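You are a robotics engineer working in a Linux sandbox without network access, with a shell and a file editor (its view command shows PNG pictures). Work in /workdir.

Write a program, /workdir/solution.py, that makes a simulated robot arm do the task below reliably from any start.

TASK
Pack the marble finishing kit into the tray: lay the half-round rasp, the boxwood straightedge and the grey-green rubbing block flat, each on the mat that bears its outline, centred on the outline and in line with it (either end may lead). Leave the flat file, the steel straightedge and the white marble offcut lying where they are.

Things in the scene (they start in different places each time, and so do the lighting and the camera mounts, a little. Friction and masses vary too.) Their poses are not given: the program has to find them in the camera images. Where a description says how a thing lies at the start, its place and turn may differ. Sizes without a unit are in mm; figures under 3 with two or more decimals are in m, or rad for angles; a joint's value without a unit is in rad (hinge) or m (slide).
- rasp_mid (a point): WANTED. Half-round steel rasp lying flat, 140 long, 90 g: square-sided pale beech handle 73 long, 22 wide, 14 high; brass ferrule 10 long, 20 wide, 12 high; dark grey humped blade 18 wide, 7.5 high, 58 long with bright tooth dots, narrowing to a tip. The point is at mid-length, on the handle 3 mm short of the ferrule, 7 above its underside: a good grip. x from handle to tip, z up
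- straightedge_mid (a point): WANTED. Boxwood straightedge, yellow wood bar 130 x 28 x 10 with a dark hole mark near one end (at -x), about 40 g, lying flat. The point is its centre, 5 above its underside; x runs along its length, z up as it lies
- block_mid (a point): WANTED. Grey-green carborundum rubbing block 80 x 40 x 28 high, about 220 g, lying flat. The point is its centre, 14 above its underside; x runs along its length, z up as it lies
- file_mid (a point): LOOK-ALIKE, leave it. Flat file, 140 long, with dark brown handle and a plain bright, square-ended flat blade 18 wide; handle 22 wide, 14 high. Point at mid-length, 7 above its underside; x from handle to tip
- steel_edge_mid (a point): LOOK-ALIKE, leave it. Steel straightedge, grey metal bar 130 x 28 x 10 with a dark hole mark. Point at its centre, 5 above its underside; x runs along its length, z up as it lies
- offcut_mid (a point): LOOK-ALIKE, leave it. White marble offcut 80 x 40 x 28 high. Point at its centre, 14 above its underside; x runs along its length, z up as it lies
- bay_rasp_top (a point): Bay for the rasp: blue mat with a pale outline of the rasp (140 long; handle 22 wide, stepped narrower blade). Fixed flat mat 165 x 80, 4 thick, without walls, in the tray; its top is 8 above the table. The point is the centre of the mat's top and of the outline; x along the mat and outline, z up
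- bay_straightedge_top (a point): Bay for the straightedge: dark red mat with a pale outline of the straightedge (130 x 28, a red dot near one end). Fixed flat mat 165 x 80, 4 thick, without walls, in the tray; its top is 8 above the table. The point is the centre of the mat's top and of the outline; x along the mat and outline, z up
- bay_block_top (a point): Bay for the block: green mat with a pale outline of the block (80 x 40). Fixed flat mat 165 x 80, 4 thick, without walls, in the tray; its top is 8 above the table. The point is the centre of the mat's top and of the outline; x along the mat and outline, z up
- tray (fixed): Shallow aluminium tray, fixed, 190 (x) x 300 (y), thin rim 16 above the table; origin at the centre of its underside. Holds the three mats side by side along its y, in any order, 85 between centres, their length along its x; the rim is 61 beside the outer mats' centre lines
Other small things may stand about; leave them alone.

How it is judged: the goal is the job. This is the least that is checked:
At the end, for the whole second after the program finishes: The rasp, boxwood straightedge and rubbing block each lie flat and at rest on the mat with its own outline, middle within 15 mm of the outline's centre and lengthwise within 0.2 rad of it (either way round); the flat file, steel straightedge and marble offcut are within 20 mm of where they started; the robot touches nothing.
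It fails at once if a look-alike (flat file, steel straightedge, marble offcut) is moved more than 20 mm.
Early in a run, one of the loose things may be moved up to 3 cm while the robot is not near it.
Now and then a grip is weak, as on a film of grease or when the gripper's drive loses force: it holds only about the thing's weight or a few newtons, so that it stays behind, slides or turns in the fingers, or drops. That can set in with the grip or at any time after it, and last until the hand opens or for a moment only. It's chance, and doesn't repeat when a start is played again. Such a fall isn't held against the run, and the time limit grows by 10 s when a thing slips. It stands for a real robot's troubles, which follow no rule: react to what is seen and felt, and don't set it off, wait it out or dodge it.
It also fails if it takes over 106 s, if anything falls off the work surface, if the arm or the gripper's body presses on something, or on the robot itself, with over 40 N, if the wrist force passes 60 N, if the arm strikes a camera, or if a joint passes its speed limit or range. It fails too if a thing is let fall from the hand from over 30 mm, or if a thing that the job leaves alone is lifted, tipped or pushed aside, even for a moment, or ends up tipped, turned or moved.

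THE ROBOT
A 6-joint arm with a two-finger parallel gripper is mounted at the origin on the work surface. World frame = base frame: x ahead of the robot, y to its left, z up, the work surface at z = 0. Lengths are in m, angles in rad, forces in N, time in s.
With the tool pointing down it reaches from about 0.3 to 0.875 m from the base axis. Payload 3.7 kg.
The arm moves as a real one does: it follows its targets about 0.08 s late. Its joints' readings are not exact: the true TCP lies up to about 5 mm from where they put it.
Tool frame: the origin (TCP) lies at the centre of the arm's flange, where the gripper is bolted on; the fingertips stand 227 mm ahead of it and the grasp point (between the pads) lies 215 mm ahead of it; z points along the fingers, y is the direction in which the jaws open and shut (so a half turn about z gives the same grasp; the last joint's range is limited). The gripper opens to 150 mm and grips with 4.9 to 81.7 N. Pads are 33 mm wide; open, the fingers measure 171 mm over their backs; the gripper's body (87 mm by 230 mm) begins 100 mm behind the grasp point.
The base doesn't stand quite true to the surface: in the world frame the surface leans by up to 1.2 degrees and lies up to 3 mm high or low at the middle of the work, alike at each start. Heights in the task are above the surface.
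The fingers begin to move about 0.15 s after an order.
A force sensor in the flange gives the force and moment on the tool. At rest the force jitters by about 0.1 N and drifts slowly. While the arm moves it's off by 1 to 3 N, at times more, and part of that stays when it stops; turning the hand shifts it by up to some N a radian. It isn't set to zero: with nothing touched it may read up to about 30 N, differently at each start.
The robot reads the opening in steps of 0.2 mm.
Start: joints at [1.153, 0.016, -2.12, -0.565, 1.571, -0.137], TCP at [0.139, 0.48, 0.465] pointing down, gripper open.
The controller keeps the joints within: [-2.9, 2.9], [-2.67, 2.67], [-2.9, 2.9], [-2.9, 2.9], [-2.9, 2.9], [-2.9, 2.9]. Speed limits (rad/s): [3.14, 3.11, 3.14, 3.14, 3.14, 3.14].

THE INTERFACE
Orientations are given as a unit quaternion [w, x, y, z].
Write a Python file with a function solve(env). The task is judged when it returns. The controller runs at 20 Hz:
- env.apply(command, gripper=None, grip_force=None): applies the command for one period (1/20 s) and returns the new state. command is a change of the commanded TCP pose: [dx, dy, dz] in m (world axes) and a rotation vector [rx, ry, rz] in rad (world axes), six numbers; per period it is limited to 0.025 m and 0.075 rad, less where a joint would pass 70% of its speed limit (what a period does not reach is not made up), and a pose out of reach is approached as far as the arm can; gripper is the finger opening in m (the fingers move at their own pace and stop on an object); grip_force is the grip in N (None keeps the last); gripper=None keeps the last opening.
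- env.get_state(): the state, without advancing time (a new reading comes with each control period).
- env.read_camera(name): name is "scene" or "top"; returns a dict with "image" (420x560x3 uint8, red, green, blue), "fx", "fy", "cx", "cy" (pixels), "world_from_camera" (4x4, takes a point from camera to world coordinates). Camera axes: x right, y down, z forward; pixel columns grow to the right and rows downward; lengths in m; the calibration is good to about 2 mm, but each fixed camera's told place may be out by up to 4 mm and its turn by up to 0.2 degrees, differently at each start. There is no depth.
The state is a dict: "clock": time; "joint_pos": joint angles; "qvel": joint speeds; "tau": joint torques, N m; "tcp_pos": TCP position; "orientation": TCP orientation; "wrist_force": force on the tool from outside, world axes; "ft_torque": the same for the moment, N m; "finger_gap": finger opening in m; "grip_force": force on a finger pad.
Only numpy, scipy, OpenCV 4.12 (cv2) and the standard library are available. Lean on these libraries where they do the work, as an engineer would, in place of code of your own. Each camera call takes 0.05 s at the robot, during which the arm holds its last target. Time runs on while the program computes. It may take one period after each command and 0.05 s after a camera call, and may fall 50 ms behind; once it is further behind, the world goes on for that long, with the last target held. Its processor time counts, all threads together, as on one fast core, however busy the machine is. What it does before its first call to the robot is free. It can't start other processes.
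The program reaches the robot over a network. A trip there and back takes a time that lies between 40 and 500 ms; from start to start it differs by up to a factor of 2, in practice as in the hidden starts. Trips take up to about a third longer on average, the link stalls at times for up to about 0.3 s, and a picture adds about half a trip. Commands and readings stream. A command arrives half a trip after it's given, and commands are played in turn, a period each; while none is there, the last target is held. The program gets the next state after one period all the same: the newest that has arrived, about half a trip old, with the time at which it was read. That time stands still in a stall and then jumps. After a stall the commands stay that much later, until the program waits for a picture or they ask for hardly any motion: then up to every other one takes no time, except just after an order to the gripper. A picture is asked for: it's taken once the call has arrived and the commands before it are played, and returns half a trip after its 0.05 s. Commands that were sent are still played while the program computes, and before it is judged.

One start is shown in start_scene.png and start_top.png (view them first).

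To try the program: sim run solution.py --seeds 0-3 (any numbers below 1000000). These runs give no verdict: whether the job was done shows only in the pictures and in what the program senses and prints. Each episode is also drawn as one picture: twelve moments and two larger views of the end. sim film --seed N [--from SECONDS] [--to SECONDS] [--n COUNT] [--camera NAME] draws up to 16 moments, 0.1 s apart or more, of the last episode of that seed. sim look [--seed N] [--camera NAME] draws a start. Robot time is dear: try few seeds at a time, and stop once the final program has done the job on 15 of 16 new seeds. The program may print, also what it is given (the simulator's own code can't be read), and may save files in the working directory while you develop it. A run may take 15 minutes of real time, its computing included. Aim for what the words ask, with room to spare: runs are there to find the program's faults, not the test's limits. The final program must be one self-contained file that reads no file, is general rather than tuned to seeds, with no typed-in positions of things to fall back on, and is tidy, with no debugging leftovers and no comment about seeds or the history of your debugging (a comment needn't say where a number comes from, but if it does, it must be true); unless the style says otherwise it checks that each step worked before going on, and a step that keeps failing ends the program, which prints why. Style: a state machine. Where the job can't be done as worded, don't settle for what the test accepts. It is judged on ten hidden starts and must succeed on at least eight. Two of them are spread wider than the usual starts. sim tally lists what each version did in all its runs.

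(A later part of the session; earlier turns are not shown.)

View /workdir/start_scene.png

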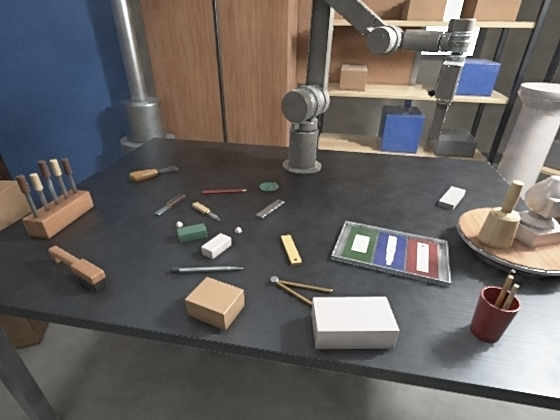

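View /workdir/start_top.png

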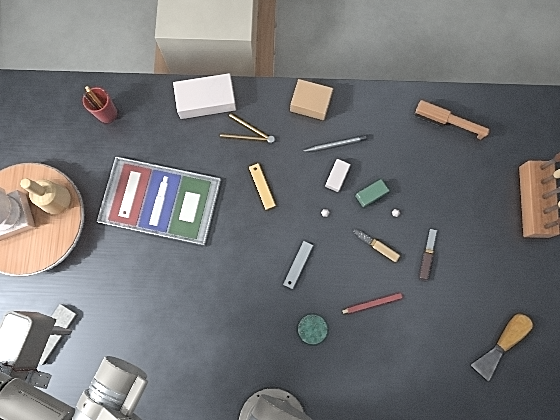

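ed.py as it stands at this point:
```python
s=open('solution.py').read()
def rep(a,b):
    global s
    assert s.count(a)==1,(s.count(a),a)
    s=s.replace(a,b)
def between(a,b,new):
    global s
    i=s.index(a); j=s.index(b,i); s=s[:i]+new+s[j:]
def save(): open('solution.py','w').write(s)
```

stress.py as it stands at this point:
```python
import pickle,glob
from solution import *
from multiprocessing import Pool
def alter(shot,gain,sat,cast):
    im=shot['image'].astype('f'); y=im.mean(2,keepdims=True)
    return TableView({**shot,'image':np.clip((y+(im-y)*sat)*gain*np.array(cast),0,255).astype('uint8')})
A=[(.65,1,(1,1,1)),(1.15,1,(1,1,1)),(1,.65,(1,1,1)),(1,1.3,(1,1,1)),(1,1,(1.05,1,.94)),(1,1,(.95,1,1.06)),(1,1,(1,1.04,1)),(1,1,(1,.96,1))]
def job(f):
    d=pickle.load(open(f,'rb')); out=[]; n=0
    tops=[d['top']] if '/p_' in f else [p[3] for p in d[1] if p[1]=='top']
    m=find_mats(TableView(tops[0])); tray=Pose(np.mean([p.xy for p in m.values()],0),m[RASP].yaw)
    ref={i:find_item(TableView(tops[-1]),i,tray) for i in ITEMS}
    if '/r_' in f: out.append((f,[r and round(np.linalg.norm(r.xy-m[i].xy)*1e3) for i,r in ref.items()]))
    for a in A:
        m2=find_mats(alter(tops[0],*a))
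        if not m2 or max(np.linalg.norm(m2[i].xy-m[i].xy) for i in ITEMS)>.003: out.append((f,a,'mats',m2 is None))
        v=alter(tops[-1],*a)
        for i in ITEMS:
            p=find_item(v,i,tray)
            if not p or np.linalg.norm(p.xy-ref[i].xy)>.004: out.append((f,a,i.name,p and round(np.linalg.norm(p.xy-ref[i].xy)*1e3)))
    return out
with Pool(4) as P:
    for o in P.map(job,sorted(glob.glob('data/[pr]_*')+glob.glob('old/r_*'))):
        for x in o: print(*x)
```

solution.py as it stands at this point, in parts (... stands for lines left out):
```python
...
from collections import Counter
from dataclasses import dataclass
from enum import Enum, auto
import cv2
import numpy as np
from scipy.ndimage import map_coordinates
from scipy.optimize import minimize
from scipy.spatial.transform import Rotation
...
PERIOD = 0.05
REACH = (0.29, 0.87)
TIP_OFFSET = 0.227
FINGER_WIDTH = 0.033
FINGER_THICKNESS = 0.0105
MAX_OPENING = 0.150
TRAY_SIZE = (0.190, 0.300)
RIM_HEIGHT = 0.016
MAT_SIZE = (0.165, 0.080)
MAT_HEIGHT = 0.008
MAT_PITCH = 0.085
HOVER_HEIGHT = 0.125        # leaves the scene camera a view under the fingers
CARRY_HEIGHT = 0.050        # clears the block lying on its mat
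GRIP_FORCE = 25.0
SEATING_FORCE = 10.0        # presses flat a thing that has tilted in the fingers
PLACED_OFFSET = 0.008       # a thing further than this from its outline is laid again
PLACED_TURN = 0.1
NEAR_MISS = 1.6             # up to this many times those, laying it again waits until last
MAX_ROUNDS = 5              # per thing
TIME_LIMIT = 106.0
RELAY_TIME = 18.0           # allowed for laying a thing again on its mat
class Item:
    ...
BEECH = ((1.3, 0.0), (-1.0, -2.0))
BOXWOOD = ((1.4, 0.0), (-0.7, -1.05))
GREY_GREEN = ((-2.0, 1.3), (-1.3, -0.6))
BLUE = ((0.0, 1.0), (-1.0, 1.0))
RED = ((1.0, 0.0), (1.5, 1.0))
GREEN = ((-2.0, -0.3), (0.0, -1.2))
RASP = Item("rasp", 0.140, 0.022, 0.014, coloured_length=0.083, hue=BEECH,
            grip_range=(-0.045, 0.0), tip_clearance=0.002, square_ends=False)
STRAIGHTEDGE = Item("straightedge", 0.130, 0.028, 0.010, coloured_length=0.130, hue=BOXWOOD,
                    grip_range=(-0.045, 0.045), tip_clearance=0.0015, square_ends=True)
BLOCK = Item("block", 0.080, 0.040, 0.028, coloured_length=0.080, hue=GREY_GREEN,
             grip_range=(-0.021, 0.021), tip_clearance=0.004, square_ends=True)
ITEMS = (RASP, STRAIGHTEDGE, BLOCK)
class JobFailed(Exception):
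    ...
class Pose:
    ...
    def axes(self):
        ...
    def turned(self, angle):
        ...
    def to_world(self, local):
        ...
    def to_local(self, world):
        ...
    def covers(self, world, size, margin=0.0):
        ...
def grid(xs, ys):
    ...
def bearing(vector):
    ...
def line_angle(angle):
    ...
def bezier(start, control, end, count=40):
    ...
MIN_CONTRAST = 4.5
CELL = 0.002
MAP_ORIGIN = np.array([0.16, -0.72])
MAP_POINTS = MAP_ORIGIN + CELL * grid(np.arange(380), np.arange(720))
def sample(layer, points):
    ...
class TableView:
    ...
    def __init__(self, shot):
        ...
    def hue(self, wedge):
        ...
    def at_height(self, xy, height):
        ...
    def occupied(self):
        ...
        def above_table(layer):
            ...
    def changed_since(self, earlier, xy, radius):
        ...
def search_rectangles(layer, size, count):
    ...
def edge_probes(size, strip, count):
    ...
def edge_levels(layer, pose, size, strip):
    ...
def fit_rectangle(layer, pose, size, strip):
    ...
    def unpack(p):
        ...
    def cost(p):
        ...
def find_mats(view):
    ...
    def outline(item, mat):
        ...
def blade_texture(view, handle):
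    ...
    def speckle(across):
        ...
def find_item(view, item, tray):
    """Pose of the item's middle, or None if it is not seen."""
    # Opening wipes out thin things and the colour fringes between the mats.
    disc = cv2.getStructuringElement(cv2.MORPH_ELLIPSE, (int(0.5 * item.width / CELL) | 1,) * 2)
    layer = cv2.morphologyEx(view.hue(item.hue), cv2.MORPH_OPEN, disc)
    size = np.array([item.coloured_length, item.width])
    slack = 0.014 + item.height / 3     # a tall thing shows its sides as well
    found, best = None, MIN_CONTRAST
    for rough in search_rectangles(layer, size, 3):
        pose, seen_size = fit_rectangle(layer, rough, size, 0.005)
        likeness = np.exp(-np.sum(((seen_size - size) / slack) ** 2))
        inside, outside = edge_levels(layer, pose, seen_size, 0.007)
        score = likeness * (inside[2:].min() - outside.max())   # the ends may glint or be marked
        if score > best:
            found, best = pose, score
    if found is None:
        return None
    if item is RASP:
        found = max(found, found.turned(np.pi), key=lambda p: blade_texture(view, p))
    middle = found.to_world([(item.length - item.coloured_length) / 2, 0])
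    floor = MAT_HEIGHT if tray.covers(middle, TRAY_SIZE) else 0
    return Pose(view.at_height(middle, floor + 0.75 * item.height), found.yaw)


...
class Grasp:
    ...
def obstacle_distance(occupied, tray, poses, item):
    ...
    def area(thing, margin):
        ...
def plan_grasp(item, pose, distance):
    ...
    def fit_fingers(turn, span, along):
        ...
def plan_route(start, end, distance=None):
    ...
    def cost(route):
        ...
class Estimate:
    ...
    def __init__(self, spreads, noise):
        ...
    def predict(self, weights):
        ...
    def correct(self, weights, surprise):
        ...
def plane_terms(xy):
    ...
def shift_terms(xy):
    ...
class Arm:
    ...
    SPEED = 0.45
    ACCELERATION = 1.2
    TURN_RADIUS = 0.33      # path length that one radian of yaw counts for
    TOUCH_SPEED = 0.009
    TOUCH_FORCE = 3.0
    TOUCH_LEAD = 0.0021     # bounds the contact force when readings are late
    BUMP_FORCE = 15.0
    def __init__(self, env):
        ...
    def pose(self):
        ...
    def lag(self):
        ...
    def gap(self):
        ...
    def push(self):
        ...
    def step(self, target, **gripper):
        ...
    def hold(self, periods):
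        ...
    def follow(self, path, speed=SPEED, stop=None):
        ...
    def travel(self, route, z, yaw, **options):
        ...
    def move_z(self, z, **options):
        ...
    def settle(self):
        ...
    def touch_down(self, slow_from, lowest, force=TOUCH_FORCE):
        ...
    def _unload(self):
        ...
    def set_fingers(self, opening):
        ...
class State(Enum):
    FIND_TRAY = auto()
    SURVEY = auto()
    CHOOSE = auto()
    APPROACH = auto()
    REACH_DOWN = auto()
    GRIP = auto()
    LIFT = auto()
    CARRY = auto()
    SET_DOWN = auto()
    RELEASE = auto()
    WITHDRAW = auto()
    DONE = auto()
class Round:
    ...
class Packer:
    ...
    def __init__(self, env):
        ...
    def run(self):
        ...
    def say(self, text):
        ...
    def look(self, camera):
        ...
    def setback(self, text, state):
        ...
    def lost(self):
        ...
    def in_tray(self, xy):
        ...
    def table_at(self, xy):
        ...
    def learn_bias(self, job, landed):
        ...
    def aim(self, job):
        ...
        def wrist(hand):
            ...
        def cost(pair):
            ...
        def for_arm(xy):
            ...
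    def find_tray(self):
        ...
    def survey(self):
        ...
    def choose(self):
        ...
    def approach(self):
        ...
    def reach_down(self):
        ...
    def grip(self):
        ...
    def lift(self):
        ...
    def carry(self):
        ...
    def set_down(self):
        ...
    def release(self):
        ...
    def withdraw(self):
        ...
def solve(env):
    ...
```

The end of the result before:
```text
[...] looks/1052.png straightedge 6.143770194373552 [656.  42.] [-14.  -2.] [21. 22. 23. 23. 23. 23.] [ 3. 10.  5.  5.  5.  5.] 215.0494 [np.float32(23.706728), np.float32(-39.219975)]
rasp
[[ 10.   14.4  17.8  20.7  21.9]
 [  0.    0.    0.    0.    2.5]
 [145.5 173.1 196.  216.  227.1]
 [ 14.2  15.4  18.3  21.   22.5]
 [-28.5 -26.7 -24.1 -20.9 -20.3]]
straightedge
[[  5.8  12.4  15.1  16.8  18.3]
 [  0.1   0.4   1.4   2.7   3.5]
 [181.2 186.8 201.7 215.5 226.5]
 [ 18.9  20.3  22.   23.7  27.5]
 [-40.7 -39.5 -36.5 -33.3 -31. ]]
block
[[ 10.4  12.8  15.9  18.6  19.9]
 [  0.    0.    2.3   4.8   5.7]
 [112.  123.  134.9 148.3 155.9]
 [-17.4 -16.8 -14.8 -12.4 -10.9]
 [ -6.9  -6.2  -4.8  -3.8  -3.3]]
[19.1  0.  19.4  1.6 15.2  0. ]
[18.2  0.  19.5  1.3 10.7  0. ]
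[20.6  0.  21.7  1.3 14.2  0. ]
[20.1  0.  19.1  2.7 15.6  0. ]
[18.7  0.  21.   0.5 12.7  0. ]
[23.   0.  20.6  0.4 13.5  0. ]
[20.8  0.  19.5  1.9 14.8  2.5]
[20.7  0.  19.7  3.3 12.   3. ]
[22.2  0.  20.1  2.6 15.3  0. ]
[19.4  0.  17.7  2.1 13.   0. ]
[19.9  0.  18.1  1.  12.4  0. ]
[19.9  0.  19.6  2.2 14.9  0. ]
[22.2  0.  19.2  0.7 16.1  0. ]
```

```bash
cd /workdir; cat > e11.py <<'E'
from ed import *
between("    # Opening wipes","    size =","""    # The median wipes out glints and the colour fringes between the mats.
    levels = cv2.convertScaleAbs(view.hue(item.hue), alpha=8)
    layer = cv2.medianBlur(levels, int(0.65 * item.width / CELL) | 1) / np.float32(8)
""")
save()
E
python3 e11.py; python3 stress.py; sed -i 's|L=cv2.morph.*\*2));|L=cv2.medianBlur(cv2.convertScaleAbs(v.hue(i.hue),alpha=8),int(.65*i.width/CELL)\|1)/np.float32(8);|' lk.py; python3 lk.py
```

```text
data/p_1799215325703.pkl (1, 1, (1.05, 1, 0.94)) block None
data/p_1799215970892.pkl (1, 1, (1.05, 1, 0.94)) block 4
data/p_1799215973681.pkl (1, 1, (0.95, 1, 1.06)) rasp 4
data/p_1799215977785.pkl (1, 1, (1.05, 1, 0.94)) block 4
data/p_1799215981326.pkl (1, 1, (0.95, 1, 1.06)) rasp None
data/p_1799215981629.pkl (1, 1, (0.95, 1, 1.06)) rasp None
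data/r_959967.pkl [4, 762, 357]
old/r_077944.pkl [3, 1, 1]
old/r_109262.pkl [8, 1, 2]
old/r_109262.pkl (1, 1, (1.05, 1, 0.94)) block None
old/r_131075.pkl [5, 2, 1]
old/r_140860.pkl [3, 2, 3]
old/r_156747.pkl [3, 1, 1]
old/r_158300.pkl [3, 2, 4]
old/r_203850.pkl [7, 3, 6]
old/r_286880.pkl [2, 2, 7]
old/r_527591.pkl [2, 4, 1]
old/r_733058.pkl [2, 5, 1]
old/r_786596.pkl [5, 1, 2]
old/r_790725.pkl [2, 3, 1]
old/r_790725.pkl (1, 1, (1.05, 1, 0.94)) block None
old/r_820702.pkl [5, 1, 2]
3.5041493643195794 [ 539. -284.] [-2.  5.] [15. 11. 11. 15. 10. 13.] [7. 1. 1. 2. 1. 2.] 144.98503 [np.float32(-13.4120035), np.float32(-7.3979974)]
rasp
[[ 10.3  14.   17.8  20.5  21.9]
 [  0.    0.    0.    1.1   2.1]
 [145.4 172.7 195.8 216.4 229.3]
 [ 14.2  15.4  18.3  21.1  22.4]
 [-28.5 -26.5 -24.1 -20.9 -20.3]]
straightedge
[[ 12.8  14.6  16.4  18.5  18.7]
 [  0.3   0.9   1.4   2.1   2.4]
 [181.5 185.1 201.8 215.7 226.5]
 [ 18.9  20.4  21.9  23.8  27.5]
 [-40.7 -39.5 -36.5 -33.3 -31. ]]
block
[[ 10.3  12.7  15.5  18.1  19.3]
 [  0.    0.    2.3   3.4   4.2]
 [112.  123.2 135.  148.2 155.8]
 [-17.4 -16.8 -14.7 -12.4 -10.9]
 [ -6.9  -6.2  -4.8  -3.8  -3.3]]
[17.6  0.1 19.4  1.7 14.8  0. ]
[18.2  0.  19.3  2.   9.9  0. ]
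[20.3  0.  21.6  1.8 12.9  0. ]
[19.9  0.  18.9  2.6 13.8  0. ]
[18.7  0.  20.9  1.6 11.7  0. ]
[21.7  0.  21.1  1.5 13.2  0. ]
[20.6  0.  19.7  1.3 14.2  2.5]
[20.5  0.  19.6  2.4 11.6  0. ]
[22.2  0.  20.3  2.2 13.9  0. ]
[20.1  0.  17.9  1.6 12.5  0. ]
[20.2  0.  17.9  1.7 11.4  0. ]
[18.   0.  19.9  2.1 14.1  0. ]
[22.9  0.  19.3  1.4 13.2  0. ]
```

```bash
cd /workdir; sed -i 's/search_rectangles(layer, size, 3)/search_rectangles(layer, size, 5)/' solution.py; python3 stress.py | grep "(" ; sed -n '1,/^class Packer/p' solution.py
```

```bash
cd /workdir; sim run solution.py --seeds 200-205 | tee r3.txt | grep -v "printed\|drawn"
```

```text
data/p_1799215325703.pkl (1, 1, (1.05, 1, 0.94)) block None
data/p_1799215970892.pkl (1, 1, (1.05, 1, 0.94)) block 4
data/p_1799215973681.pkl (1, 1, (0.95, 1, 1.06)) rasp 4
data/p_1799215977785.pkl (1, 1, (1.05, 1, 0.94)) block 4
data/p_1799215981326.pkl (1, 1, (0.95, 1, 1.06)) rasp None
data/p_1799215981629.pkl (1, 1, (0.95, 1, 1.06)) rasp None
old/r_109262.pkl (1, 1, (1.05, 1, 0.94)) block None
old/r_790725.pkl (1, 1, (1.05, 1, 0.94)) block None
"""Pack the rasp, the boxwood straightedge and the rubbing block onto their mats.

A state machine moves one thing per round: survey the table with the top camera,
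find the table by touch, grip, carry low, set down by touch and survey again.
A thing that slipped or lies badly is picked up again in a later round.
Lengths are in m, angles in rad, forces in N.
"""
from collections import Counter
from dataclasses import dataclass
from enum import Enum, auto

import cv2
import numpy as np
from scipy.ndimage import map_coordinates
from scipy.optimize import minimize
from scipy.spatial.transform import Rotation

cv2.setNumThreads(1)

PERIOD = 0.05
REACH = (0.29, 0.87)
TIP_OFFSET = 0.227
FINGER_WIDTH = 0.033
FINGER_THICKNESS = 0.0105
MAX_OPENING = 0.150

TRAY_SIZE = (0.190, 0.300)
RIM_HEIGHT = 0.016
MAT_SIZE = (0.165, 0.080)
MAT_HEIGHT = 0.008
MAT_PITCH = 0.085

HOVER_HEIGHT = 0.125        # leaves the scene camera a view under the fingers
CARRY_HEIGHT = 0.050        # clears the block lying on its mat
GRIP_FORCE = 25.0
SEATING_FORCE = 10.0        # presses flat a thing that has tilted in the fingers
PLACED_OFFSET = 0.008       # a thing further than this from its outline is laid again
PLACED_TURN = 0.1
NEAR_MISS = 1.6             # up to this many times those, laying it again waits until last
MAX_ROUNDS = 5              # per thing
TIME_LIMIT = 106.0
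RELAY_TIME = 18.0           # allowed for laying a thing again on its mat


@dataclass(frozen=True)
class Item:
    """A thing to pack."""
    name: str
    length: float
    width: float
    height: float
    coloured_length: float  # of the part that shows the hue, from the -x end
    hue: tuple
    grip_range: tuple       # where along x it may be held
    tip_clearance: float    # fingertips above its underside when held
    square_ends: bool       # whether it can also be held end to end


# A hue is a wedge of the (Cr, Cb) plane: where two weighted sums are both positive.
BEECH = ((1.3, 0.0), (-1.0, -2.0))
BOXWOOD = ((1.4, 0.0), (-0.7, -1.05))
GREY_GREEN = ((-2.0, 1.3), (-1.3, -0.6))
BLUE = ((0.0, 1.0), (-1.0, 1.0))
RED = ((1.0, 0.0), (1.5, 1.0))
GREEN = ((-2.0, -0.3), (0.0, -1.2))

RASP = Item("rasp", 0.140, 0.022, 0.014, coloured_length=0.083, hue=BEECH,
            grip_range=(-0.045, 0.0), tip_clearance=0.002, square_ends=False)
STRAIGHTEDGE = Item("straightedge", 0.130, 0.028, 0.010, coloured_length=0.130, hue=BOXWOOD,
                    grip_range=(-0.045, 0.045), tip_clearance=0.0015, square_ends=True)
BLOCK = Item("block", 0.080, 0.040, 0.028, coloured_length=0.080, hue=GREY_GREEN,
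             grip_range=(-0.021, 0.021), tip_clearance=0.004, square_ends=True)
ITEMS = (RASP, STRAIGHTEDGE, BLOCK)


class JobFailed(Exception):
    """A step keeps failing; the message says which."""


# ---------------------------------------------------------------- geometry

@dataclass
class Pose:
    """A place and heading on the table."""
    xy: np.ndarray
    yaw: float

    @property
    def axes(self):
        c, s = np.cos(self.yaw), np.sin(self.yaw)
        return np.array([[c, s], [-s, c]])

    def turned(self, angle):
        return Pose(self.xy, self.yaw + angle)

    def to_world(self, local):
        return self.xy + np.asarray(local) @ self.axes

    def to_local(self, world):
        return (np.asarray(world) - self.xy) @ self.axes.T

    def covers(self, world, size, margin=0.0):
        """Whether points lie in a rectangle of this size centred on the pose."""
        return np.all(np.abs(self.to_local(world)) < np.asarray(size) / 2 + margin, axis=-1)


def grid(xs, ys):
    return np.stack(np.meshgrid(xs, ys, indexing="ij"), axis=-1)


def bearing(vector):
    return np.arctan2(vector[1], vector[0])


def line_angle(angle):
    """The smallest turn equal to this one when either end may lead."""
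    return (angle + np.pi / 2) % np.pi - np.pi / 2


def bezier(start, control, end, count=40):
    t = np.linspace(0, 1, count)[:, None]
    return (1 - t) ** 2 * start + 2 * t * (1 - t) * control + t ** 2 * end


# ------------------------------------------------------------------ vision

MIN_CONTRAST = 4.5
CELL = 0.002
MAP_ORIGIN = np.array([0.16, -0.72])
MAP_POINTS = MAP_ORIGIN + CELL * grid(np.arange(380), np.arange(720))


def sample(layer, points):
    """Values of a map layer at world points."""
    cells = (np.asarray(points) - MAP_ORIGIN) / CELL
    return map_coordinates(layer, np.moveaxis(cells, -1, 0), order=1, mode="nearest")


class TableView:
    """A camera picture redrawn as a map of the plane of the mats' tops."""

    def __init__(self, shot):
        turn, self.eye = shot["world_from_camera"][:3, :3], shot["world_from_camera"][:3, 3]
        lens = np.array([[shot["fx"], 0, shot["cx"]], [0, shot["fy"], shot["cy"]], [0, 0, 1]])
        corner = np.append(MAP_ORIGIN, MAT_HEIGHT) - self.eye
        homography = lens @ turn.T @ np.column_stack([[0, CELL, 0], [CELL, 0, 0], corner])
        picture = cv2.cvtColor(shot["image"].astype(np.float32), cv2.COLOR_RGB2YCrCb)
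        # Overexposed wood clips in red first and turns yellow: give it back its red.
        clipped = shot["image"][..., 0] >= 250
        picture[clipped, 1] = np.maximum(picture[clipped, 1], -0.7 * picture[clipped, 2])
        flat = cv2.warpPerspective(picture, homography, MAP_POINTS.shape[1::-1],
                                   flags=cv2.INTER_LINEAR | cv2.WARP_INVERSE_MAP,
                                   borderMode=cv2.BORDER_REPLICATE)
        self.brightness = flat[..., 0].copy()
        self.colour = flat[..., 1:] - np.median(flat[::8, ::8, 1:], axis=(0, 1))

    def hue(self, wedge):
        """How strongly each cell shows a hue."""
        first, second = cv2.split(cv2.transform(self.colour, np.float32(wedge)))
        return np.maximum(np.minimum(first, second), 0)

    def at_height(self, xy, height):
        """Where a point of the map really is if it stands at this height."""
        scale = (self.eye[2] - height) / (self.eye[2] - MAT_HEIGHT)
        return self.eye[:2] + (xy - self.eye[:2]) * scale

    def occupied(self):
        """Cells brighter or more coloured than the table around them; shadows are neither."""
        def above_table(layer):
            coarse = np.clip(layer[::2, ::2], 0, 255).astype(np.uint8)
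            return layer - cv2.resize(cv2.medianBlur(coarse, 35), layer.shape[::-1])

        mask = above_table(cv2.GaussianBlur(self.brightness, (0, 0), 0.8)) > 22
        red, blue = (above_table(channel + 128) for channel in cv2.split(self.colour))
        mask |= (np.abs(red) > 4.5) | (np.abs(blue) > 7)
        _, labels, stats, _ = cv2.connectedComponentsWithStats(mask.astype(np.uint8))
        return mask & (stats[labels, cv2.CC_STAT_AREA] >= 12)

    def changed_since(self, earlier, xy, radius):
        """Whether a thing has turned up near xy where the earlier view had none."""
        near = np.linalg.norm(MAP_POINTS - xy, axis=-1) < radius
        layers = [(self.brightness, earlier.brightness, 25)]
        layers += [(self.hue(item.hue), earlier.hue(item.hue), 2.5) for item in ITEMS]
        new = [now > 1.25 * cv2.dilate(then, np.ones((3, 3))) + least for now, then, least in layers]
        return np.count_nonzero(near & np.any(new, axis=0)) > 40


def search_rectangles(layer, size, count):
    """Rough poses within reach where a rectangle stands out along every edge, best first."""
    cell, strip = 2 * CELL, 0.008
    coarse = cv2.GaussianBlur(layer, (0, 0), 1.0)[::2, ::2]
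    points = MAP_POINTS[::2, ::2].reshape(-1, 2)
    radius = np.linalg.norm(points, axis=1)
    blurred = cv2.blur(coarse, (int(size[1] / cell) | 1,) * 2)
    seeds = np.flatnonzero((blurred.ravel() > 4) & (radius > REACH[0]) & (radius < REACH[1]))
    if not len(seeds):
        return []
    pad = int(np.hypot(*size) / cell)
    padded = np.pad(coarse, pad, mode="edge")
    strides = np.array([padded.shape[1], 1])
    centres = (np.column_stack(np.unravel_index(seeds, coarse.shape)) + pad) @ strides
    probes = edge_probes(size, strip, 3)
    yaws = np.arange(0, np.pi, np.pi / 24)
    scores = []
    for yaw in yaws:
        offsets = np.rint(Pose(np.zeros(2), yaw).to_world(probes) / cell).astype(int) @ strides
        inside, outside = padded.ravel()[offsets[..., None] + centres].mean(axis=2)
        steps = inside - outside
        scores.append(steps.min(axis=0) + 0.2 * steps.mean(axis=0))
    best_yaw, best = yaws[np.argmax(scores, axis=0)], np.max(scores, axis=0)
    poses = []
    while len(poses) < count and best.max() > 0:
        k = np.argmax(best)
        poses.append(Pose(points[seeds[k]], best_yaw[k]))
        best[np.linalg.norm(points[seeds] - poses[-1].xy, axis=1) < 0.05] = 0
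    return poses


def edge_probes(size, strip, count):
    """Points inside and outside a rectangle's two ends and four half sides: (2, 6, count, 2)."""
    x, y = np.asarray(size) / 2
    along, across = x * np.linspace(0.1, 0.8, count), y * np.linspace(-0.5, 0.5, count)
    probes = np.empty((2, 6, count, 2))
    for ring, out in zip(probes, (-strip, strip)):
        ring[:2, :, 0] = [[x + out], [-x - out]]
        ring[:2, :, 1] = across
        ring[2:, :, 0] = [along, along, -along, -along]
        ring[2:, :, 1] = [[y + out], [-y - out]] * 2
    return probes


def edge_levels(layer, pose, size, strip):
    """The layer's level just inside and just outside each of a rectangle's six edge pieces."""
    return sample(layer, pose.to_world(edge_probes(size, strip, 8))).mean(axis=2)


def fit_rectangle(layer, pose, size, strip):
    """Refine a rectangle's pose and size so that its edges lie on the layer's steps."""
    def unpack(p):
        return Pose(pose.xy + p[:2], pose.yaw + 20 * p[2]), np.asarray(size) + 2 * p[3:]

    def cost(p):
        inside, outside = edge_levels(layer, *unpack(p), strip)
        return np.sum(outside - inside)

    simplex = np.vstack([np.zeros(5), 0.003 * np.eye(5)])
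    result = minimize(cost, simplex[0], method="Nelder-Mead",
                      options={"initial_simplex": simplex, "xatol": 2e-4, "fatol": 1, "maxfev": 200})
    return unpack(result.x)


def find_mats(view):
    """Poses of the three outlines in the empty tray, or None if they make no tray."""
    brightness = cv2.GaussianBlur(view.brightness, (0, 0), 1.2)

    def outline(item, mat):
        return fit_rectangle(brightness, mat, (item.length, item.width), 0.003)[0].xy

    centres = {}
    for item, hue in ((RASP, BLUE), (STRAIGHTEDGE, RED)):
        layer = view.hue(hue)
        rough = search_rectangles(layer, MAT_SIZE, 1)
        if not rough:
            return None
        centres[item] = outline(item, fit_rectangle(layer, rough[0], MAT_SIZE, 0.005)[0])

    # The green mat is faint, so it is sought only in the places that the other two leave.
    blue, red = centres.values()
    yaw = line_angle(bearing(red - blue) + np.pi / 2)
    neighbours = np.linalg.norm(red - blue) < 1.5 * MAT_PITCH
    places = (2 * red - blue, 2 * blue - red) if neighbours else ((red + blue) / 2,)
    green, border = view.hue(GREEN), edge_probes(MAT_SIZE, 0.01, 8)[0]
    centres[BLOCK] = outline(BLOCK, max((Pose(xy, yaw) for xy in places),
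                                        key=lambda mat: sample(green, mat.to_world(border)).mean()))

    first, middle, last = sorted(centres.values(), key=lambda xy: xy @ (red - blue))
    if (abs(np.linalg.norm(last - first) - 2 * MAT_PITCH) > 0.008
            or np.linalg.norm((first + last) / 2 - middle) > 0.006):
        return None
    yaw = line_angle(bearing(last - first) + np.pi / 2)
    return {item: Pose(xy, yaw) for item, xy in centres.items()}


def blade_texture(view, handle):
    """How much more speckled than its flanks the strip is where the rasp's blade would lie."""
    def speckle(across):
        strip = grid(np.arange(0.044, 0.090, CELL), across + np.linspace(-0.004, 0.004, 5))
        return np.abs(np.diff(sample(view.brightness, handle.to_world(strip)), axis=0)).mean(axis=1)

    blade = speckle(0)
    return np.percentile(blade, 15) + np.median(blade - (speckle(0.022) + speckle(-0.022)) / 2)


def find_item(view, item, tray):
    """Pose of the item's middle, or None if it is not seen."""
    # The median wipes out glints and the colour fringes between the mats.
    levels = cv2.convertScaleAbs(view.hue(item.hue), alpha=8)
    layer = cv2.medianBlur(levels, int(0.65 * item.width / CELL) | 1) / np.float32(8)
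    size = np.array([item.coloured_length, item.width])
    slack = 0.014 + item.height / 3     # a tall thing shows its sides as well
    found, best = None, MIN_CONTRAST
    for rough in search_rectangles(layer, size, 5):
        pose, seen_size = fit_rectangle(layer, rough, size, 0.005)
        likeness = np.exp(-np.sum(((seen_size - size) / slack) ** 2))
        inside, outside = edge_levels(layer, pose, seen_size, 0.007)
        score = likeness * (inside[2:].min() - outside.max())   # the ends may glint or be marked
        if score > best:
            found, best = pose, score
    if found is None:
        return None
    if item is RASP:
        found = max(found, found.turned(np.pi), key=lambda p: blade_texture(view, p))
    middle = found.to_world([(item.length - item.coloured_length) / 2, 0])
    floor = MAT_HEIGHT if tray.covers(middle, TRAY_SIZE) else 0
    return Pose(view.at_height(middle, floor + 0.75 * item.height), found.yaw)


# ---------------------------------------------------------------- planning

@dataclass
class Grasp:
    """Where the hand goes down on an item, in the item's axes turned by `turn`."""
    turn: float             # 0 to hold its sides, a quarter turn to hold its ends
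    span: float             # the item's size between the jaws
    along: float
    across: float
    opening: float
    room: float             # least gap between a finger and anything else


def obstacle_distance(occupied, tray, poses, item):
    """Map of the distance to the nearest thing other than the item. The mats are free ground."""
    def area(thing, margin):
        return poses[thing].covers(MAP_POINTS, (thing.length, thing.width), margin)

    inside = tray.covers(MAP_POINTS, TRAY_SIZE, -0.005)
    blocked = (occupied & ~area(item, 0.011) | tray.covers(MAP_POINTS, TRAY_SIZE)) & ~inside
    for other in poses.keys() - {item}:
        blocked |= area(other, 0.001)
    return cv2.distanceTransform((~blocked).astype(np.uint8), cv2.DIST_L2, 5) * CELL


def plan_grasp(item, pose, distance):
    """The grasp that leaves the fingers room, by the sides and near the middle if possible."""
    finger = grid(np.linspace(-0.5, 0.5, 9) * FINGER_WIDTH, np.linspace(0, FINGER_THICKNESS, 3))

    def fit_fingers(turn, span, along):
        gaps = np.linspace(0.004, min(0.017, (MAX_OPENING - span) / 2), 14)
        fingers = np.array([finger + [along, span / 2 + gap] for gap in gaps])
        sides = []
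        for side in (1, -1):
            free = sample(distance, pose.turned(turn).to_world(fingers * [1, side])).min(axis=(1, 2))
            room = np.minimum(gaps, np.minimum.accumulate(free))
            sides.append((gaps[np.argmax(room)], room.max()))
        (left, right), rooms = zip(*sides)
        return Grasp(turn, span, along, (left - right) / 2, span + left + right, min(rooms))

    grasps = [fit_fingers(0, item.width, along)
              for along in np.arange(item.grip_range[0], item.grip_range[1] + 0.001, 0.003)]
    if item.square_ends:
        grasps.append(fit_fingers(np.pi / 2, item.length, 0))
    return max(grasps, key=lambda g: min(g.room, 0.013) - 0.13 * abs(g.along) - 0.002 * g.turn)


def plan_route(start, end, distance=None):
    """A curve that keeps off the base and, given a distance map, over bare table if it can."""
    chord = end - start
    middle, normal = (start + end) / 2, np.array([-chord[1], chord[0]])

    def cost(route):
        radius = np.linalg.norm(route, axis=1)
        toll = 1 + 200 * (np.maximum(0.40 - radius, 0) + np.maximum(radius - 0.76, 0))
        if distance is not None:
            toll += 100 * np.maximum(0.07 - sample(distance, route), 0)
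        return toll[1:] @ np.linalg.norm(np.diff(route, axis=0), axis=1)

    return min((bezier(start, middle + a * chord + b * normal, end)
                for a in (0, -0.45, 0.45) for b in np.linspace(-0.7, 0.7, 15)), key=cost)


class Estimate:
    """A Kalman filter for constants that are measured in weighted sums."""

    def __init__(self, spreads, noise):
        self.value = np.zeros(len(spreads))
        self.covariance = np.diag(spreads) ** 2
        self.noise = noise

    def predict(self, weights):
        """The expected measurement and its standard deviation."""
        return weights @ self.value, np.sqrt(weights @ self.covariance @ weights + self.noise ** 2)

    def correct(self, weights, surprise):
        """Take in a measurement that exceeded the expected one by this much."""
        variance = self.predict(weights)[1] ** 2
        gain = self.covariance @ weights / variance
        self.value += gain * surprise
        self.covariance -= np.outer(gain, gain) * variance


def plane_terms(xy):
    """Weights of the table's height and its two slopes at a place."""
    return np.array([1, xy[0] - np.mean(REACH), xy[1]])


def shift_terms(xy):
    """How a shift and a small turn of the whole table move a place."""
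    return np.array([[1, 0, -xy[1]], [0, 1, xy[0] - np.mean(REACH)]])


# ------------------------------------------------------------------ motion

class Arm:
    """Moves the downward-pointing hand. A hand pose is [x, y, fingertip z, yaw]."""
    SPEED = 0.45
    ACCELERATION = 1.2
    TURN_RADIUS = 0.33      # path length that one radian of yaw counts for
    TOUCH_SPEED = 0.009
    TOUCH_FORCE = 3.0
    TOUCH_LEAD = 0.0021     # bounds the contact force when readings are late
    BUMP_FORCE = 15.0

    def __init__(self, env):
        self.env = env
        self.state = env.get_state()
        self.target = self.pose

    @property
    def pose(self):
        w, x, y, z = self.state["orientation"]
        heading = Rotation.from_quat([x, y, z, w]).apply([1, 0, 0])
        return np.append(self.state["tcp_pos"] - np.array([0, 0, TIP_OFFSET]), bearing(heading))

    @property
    def lag(self):
        lag = self.target - self.pose
        lag[3] = (lag[3] + np.pi) % (2 * np.pi) - np.pi
        return lag

    @property
    def gap(self):
        return self.state["finger_gap"]

    @property
    def push(self):
        return self.state["wrist_force"][2]

    def step(self, target, **gripper):
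        dx, dy, dz, turn = target - self.target
        self.state = self.env.apply([dx, dy, dz, 0, 0, turn], **gripper)
        self.target = np.array(target)

    def hold(self, periods):
        for _ in range(periods):
            self.step(self.target)

    def follow(self, path, speed=SPEED, stop=None):
        """Run along hand poses with a smooth start and end. False if stop() cut it short."""
        pieces = np.diff(path, axis=0)
        marks = np.append(0, np.cumsum(np.maximum(np.linalg.norm(pieces[:, :3], axis=1),
                                                  np.abs(pieces[:, 3]) * self.TURN_RADIUS)))
        done, end, pace, stopped = 0.0, marks[-1], 0.0, False
        change = self.ACCELERATION * PERIOD
        while done < end:
            if not stopped and stop and stop():
                stopped, end = True, min(end, done + pace ** 2 / (2 * self.ACCELERATION))
            braking = np.sqrt(2 * self.ACCELERATION * (end - done)) - change / 2
            pace = max(min(speed, pace + change, braking), 0.02)
            done = min(done + pace * PERIOD, end)
            self.step(np.array([np.interp(done, marks, column) for column in np.transpose(path)]))
        return not stopped

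    def travel(self, route, z, yaw, **options):
        rest = np.linspace(self.target[2:], [z, yaw], len(route))
        return self.follow(np.column_stack([route, rest]), **options)

    def move_z(self, z, **options):
        x, y, _, yaw = self.target
        return self.follow([self.target, [x, y, z, yaw]], **options)

    def settle(self):
        """Wait for the arm to arrive, making up any motion that the controller left out."""
        for _ in range(3):
            deadline = self.state["clock"] + 1.5
            while self.state["clock"] < deadline:
                self.hold(1)
                if np.linalg.norm(self.lag[:3]) < 0.0025 and abs(self.lag[3]) < 0.015:
                    return
            goal, self.target = self.target, self.target - self.lag
            self.follow([self.target, goal], speed=0.1)
        raise JobFailed(f"the arm does not get to {self.target.round(3)}")

    def touch_down(self, slow_from, lowest, force=TOUCH_FORCE):
        """Go down until something is felt. Returns the height of the contact, or None."""
        free = self.push
        if not self.move_z(slow_from, speed=0.2, stop=lambda: self.push - free > self.BUMP_FORCE):
            return self._unload()
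        self.hold(3)
        recent = [free, free, self.push]
        deadline = self.state["clock"] + 3 * (slow_from - lowest) / self.TOUCH_SPEED
        while self.pose[2] > lowest and self.state["clock"] < deadline:
            if self.push - np.median(recent[-15:]) > force:
                return self._unload()
            recent.append(self.push)
            down = np.clip(self.TOUCH_LEAD + self.lag[2], 0, self.TOUCH_SPEED * PERIOD)
            self.step(self.target - [0, 0, down, 0])
        return None

    def _unload(self):
        contact = self.pose[2]
        x, y, _, yaw = self.target
        self.step(np.array([x, y, contact + 0.0003, yaw]))
        return contact

    def set_fingers(self, opening):
        """Order an opening and wait until the fingers reach it or stop on something."""
        start, before = self.state["clock"], self.gap
        self.step(self.target, gripper=opening, grip_force=GRIP_FORCE)
        last_gap, last_moved = before, start
        while abs(self.gap - opening) > 0.002 and self.state["clock"] < start + 2:
            self.hold(1)
            if abs(self.gap - last_gap) > 0.0003:
                last_gap, last_moved = self.gap, self.state["clock"]
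            elif last_gap != before and self.state["clock"] > last_moved + 0.14:
                break


# ----------------------------------------------------------- state machine

class State(Enum):
    FIND_TRAY = auto()
    SURVEY = auto()
    CHOOSE = auto()
    APPROACH = auto()
    REACH_DOWN = auto()
    GRIP = auto()
    LIFT = auto()
    CARRY = auto()
    SET_DOWN = auto()
    RELEASE = auto()
    WITHDRAW = auto()
    DONE = auto()


@dataclass
class Round:
    """One try at taking an item to its mat."""
    item: Item
    seen: Pose
    miss: float                 # how badly it lies, in multiples of what is accepted
    distance: np.ndarray
    grasp: Grasp
    pick: Pose = None
    place: Pose = None
    tip_height: float = 0.0     # fingertips above the held item's underside
    confirmed: bool = False     # the survey before saw it in the same place
    laid: bool = False


class Packer:
```

```text
seed 200: ran (58.24 s, 0.79 s of it while the program computed)
  peaks (forces smoothed over 0.04 s; joint_speed as a share of its limit): {'wrist_N': 24.19, 'joint_speed': 0.45}
      0.0 s: from their outlines: rasp 503 mm 0.33 rad, straightedge 530 mm 1.33 rad, block 817 mm 0.65 rad
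     17.6 s: from their outlines: rasp 3 mm 0.01 rad, straightedge 558 mm 1.33 rad, block 817 mm 0.63 rad
     34.3 s: from their outlines: rasp 3 mm 0.02 rad, straightedge 3 mm 0.00 rad, block 817 mm 0.65 rad
     56.5 s: from their outlines: rasp 3 mm 0.01 rad, straightedge 3 mm 0.00 rad, block 3 mm 0.04 rad
     56.5 s: all three things lie on their outlines
seed 201: ran (53.91 s, 0.77 s of it while the program computed)
  peaks (forces smoothed over 0.04 s; joint_speed as a share of its limit): {'wrist_N': 22.2, 'joint_speed': 0.48}
      0.0 s: from their outlines: rasp 176 mm 0.76 rad, straightedge 357 mm 0.34 rad, block 428 mm 1.26 rad
     17.7 s: from their outlines: rasp 3 mm 0.00 rad, straightedge 351 mm 0.33 rad, block 429 mm 1.28 rad
     32.1 s: from their outlines: rasp 3 mm 0.00 rad, straightedge 2 mm 0.01 rad, block 428 mm 1.26 rad
     52.1 s: from their outlines: rasp 3 mm 0.00 rad, straightedge 2 mm 0.01 rad, block 4 mm 0.02 rad
     52.1 s: all three things lie on their outlines
seed 202: ran (50.6 s, 0.78 s of it while the program computed)
  peaks (forces smoothed over 0.04 s; joint_speed as a share of its limit): {'wrist_N': 23.06, 'joint_speed': 0.57}
      0.0 s: from their outlines: rasp 289 mm 1.15 rad, straightedge 310 mm 1.06 rad, block 401 mm 0.00 rad
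     16.0 s: from their outlines: rasp 7 mm 0.01 rad, straightedge 310 mm 1.06 rad, block 382 mm 0.01 rad
     31.0 s: from their outlines: rasp 7 mm 0.01 rad, straightedge 1 mm 0.00 rad, block 382 mm 0.01 rad
     48.9 s: from their outlines: rasp 7 mm 0.01 rad, straightedge 2 mm 0.00 rad, block 3 mm 0.03 rad
     48.9 s: all three things lie on their outlines
seed 203: ran (59.66 s, 1.0 s of it while the program computed)
  peaks (forces smoothed over 0.04 s; joint_speed as a share of its limit): {'wrist_N': 22.37, 'joint_speed': 0.55}
      0.0 s: from their outlines: rasp 486 mm 0.64 rad, straightedge 544 mm 0.01 rad, block 403 mm 1.26 rad
      3.1 s: rasp: something moved since the survey
      5.8 s: from their outlines: rasp 478 mm 0.64 rad, straightedge 544 mm 0.01 rad, block 403 mm 1.26 rad
     23.4 s: from their outlines: rasp 1 mm 0.01 rad, straightedge 544 mm 0.01 rad, block 403 mm 1.26 rad
     39.9 s: from their outlines: rasp 1 mm 0.01 rad, straightedge 2 mm 0.00 rad, block 403 mm 1.25 rad
     58.0 s: from their outlines: rasp 1 mm 0.01 rad, straightedge 2 mm 0.01 rad, block 5 mm 0.01 rad
     58.0 s: all three things lie on their outlines
seed 204: ran (70.34 s, 1.56 s of it while the program computed)
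  peaks (forces smoothed over 0.04 s; joint_speed as a share of its limit): {'wrist_N': 21.46, 'joint_speed': 0.4}
      0.0 s: from their outlines: rasp 375 mm 0.43 rad, straightedge 838 mm 1.10 rad, block 368 mm 0.62 rad
     32.9 s: straightedge: it slipped in the fingers
     35.4 s: from their outlines: rasp 394 mm 0.41 rad, straightedge 14 mm 0.02 rad, block 369 mm 0.60 rad
     41.2 s: straightedge: the fingers closed to 2 mm
     43.8 s: from their outlines: rasp 394 mm 0.41 rad, straightedge 14 mm 0.02 rad, block 368 mm 0.61 rad
     49.5 s: straightedge: the fingers closed to 2 mm
     52.0 s: from their outlines: rasp 394 mm 0.41 rad, straightedge 14 mm 0.02 rad, block 369 mm 0.60 rad
     57.9 s: straightedge: the fingers closed to 1 mm
     60.4 s: from their outlines: rasp 393 mm 0.42 rad, straightedge 14 mm 0.02 rad, block 368 mm 0.59 rad
     66.0 s: straightedge: the fingers closed to 2 mm
     68.4 s: from their outlines: rasp 394 mm 0.41 rad, straightedge 13 mm 0.02 rad, block 369 mm 0.60 rad
     68.4 s: giving up: the straightedge is not on its outline after 5 tries
seed 205: ran (56.32 s, 0.78 s of it while the program computed)
  peaks (forces smoothed over 0.04 s; joint_speed as a share of its limit): {'wrist_N': 21.21, 'joint_speed': 0.47}
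      0.0 s: from their outlines: rasp 719 mm 1.48 rad, straightedge 365 mm 0.78 rad, block 574 mm 0.15 rad
     20.2 s: from their outlines: rasp 7 mm 0.01 rad, straightedge 366 mm 0.78 rad, block 550 mm 0.17 rad
     34.8 s: from their outlines: rasp 7 mm 0.00 rad, straightedge 1 mm 0.00 rad, block 550 mm 0.18 rad
     54.6 s: from their outlines: rasp 7 mm 0.00 rad, straightedge 2 mm 0.01 rad, block 3 mm 0.00 rad
     54.6 s: all three things lie on their outlines
6 run
```

```bash
cd /workdir; cp pics/film_*_204.png m2.png; mv data/r_* old/; cat solution.py wrap.py | sed 's/^MAX_ROUNDS = 5/MAX_ROUNDS = 2/' > dev.py; sim run dev.py --seeds 204; cat > tr.py <<'E'
import pickle,glob,numpy as np,cv2
log,_=pickle.load(open(glob.glob('data/r_*')[0],'rb'))
t=np.array([l[2]['clock'] for l in log]); z=np.array([l[2]['tcp_pos'][2] for l in log])-.227; zc=z[0]+np.cumsum([l[1][2] for l in log]); F=np.array([l[2]['wrist_force'] for l in log]); F-=F[0]
im=np.full((900,1900,3),255,'uint8')
def pl(y,c): cv2.polylines(im,[np.int32(np.c_[t/t[-1]*1900,y])],False,c)
for k in range(0,900,50): im[k]=220
pl(400-z*5000,(255,0,0));pl(400-zc*5000,(0,0,255));pl(750-F[:,2]*10,(0,0,0));pl(500-(zc-z).clip(-.01,.01)*1e4,(0,150,0)); cv2.imwrite('m.png',im); print(t[-1])
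E
python3 tr.py
```

View /workdir/m2.png

View /workdir/m.png

```text
seed 204: ran (46.02 s, 1.08 s of it while the program computed)
  peaks (forces smoothed over 0.04 s; joint_speed as a share of its limit): {'wrist_N': 21.47, 'joint_speed': 0.4}
  printed:
    tag 624195
      0.0 s: from their outlines: rasp 374 mm 0.40 rad, straightedge 839 mm 1.10 rad, block 368 mm 0.62 rad
     33.1 s: straightedge: it slipped in the fingers
    find_ 0.0 surve 0.0 choos 0.0 straightedge al0 op62 room17 b[-0.1 -0.5  0. ] appro 3.9 reach 5.9(z-5.7 F14) grip 0.6(27.8,25N) lift 0.6(27.8,25N) carry 3.0(27.8,25N) set_d 19.1(z31.6 F17) relea 0.4 withd 2.0
     35.5 s: from their outlines: rasp 394 mm 0.41 rad, straightedge 14 mm 0.02 rad, block 368 mm 0.60 rad
     41.5 s: straightedge: the fingers closed to 2 mm
    surve 0.0 choos 0.0 straightedge al0 op62 room17 b[-0.1 -0.5  0. ] appro 2.3 reach 3.0(z31.3 F6) grip 0.6(1.6,0N) relea 0.5 withd 2.0
     44.0 s: from their outlines: rasp 394 mm 0.41 rad, straightedge 14 mm 0.01 rad, block 368 mm 0.60 rad
    FAILED the straightedge is not on its outline after 2 tries ['surve 0.0']
seed 204 drawn, picture: /workdir/pics/film_63_204.png
1 run
43.9583
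```

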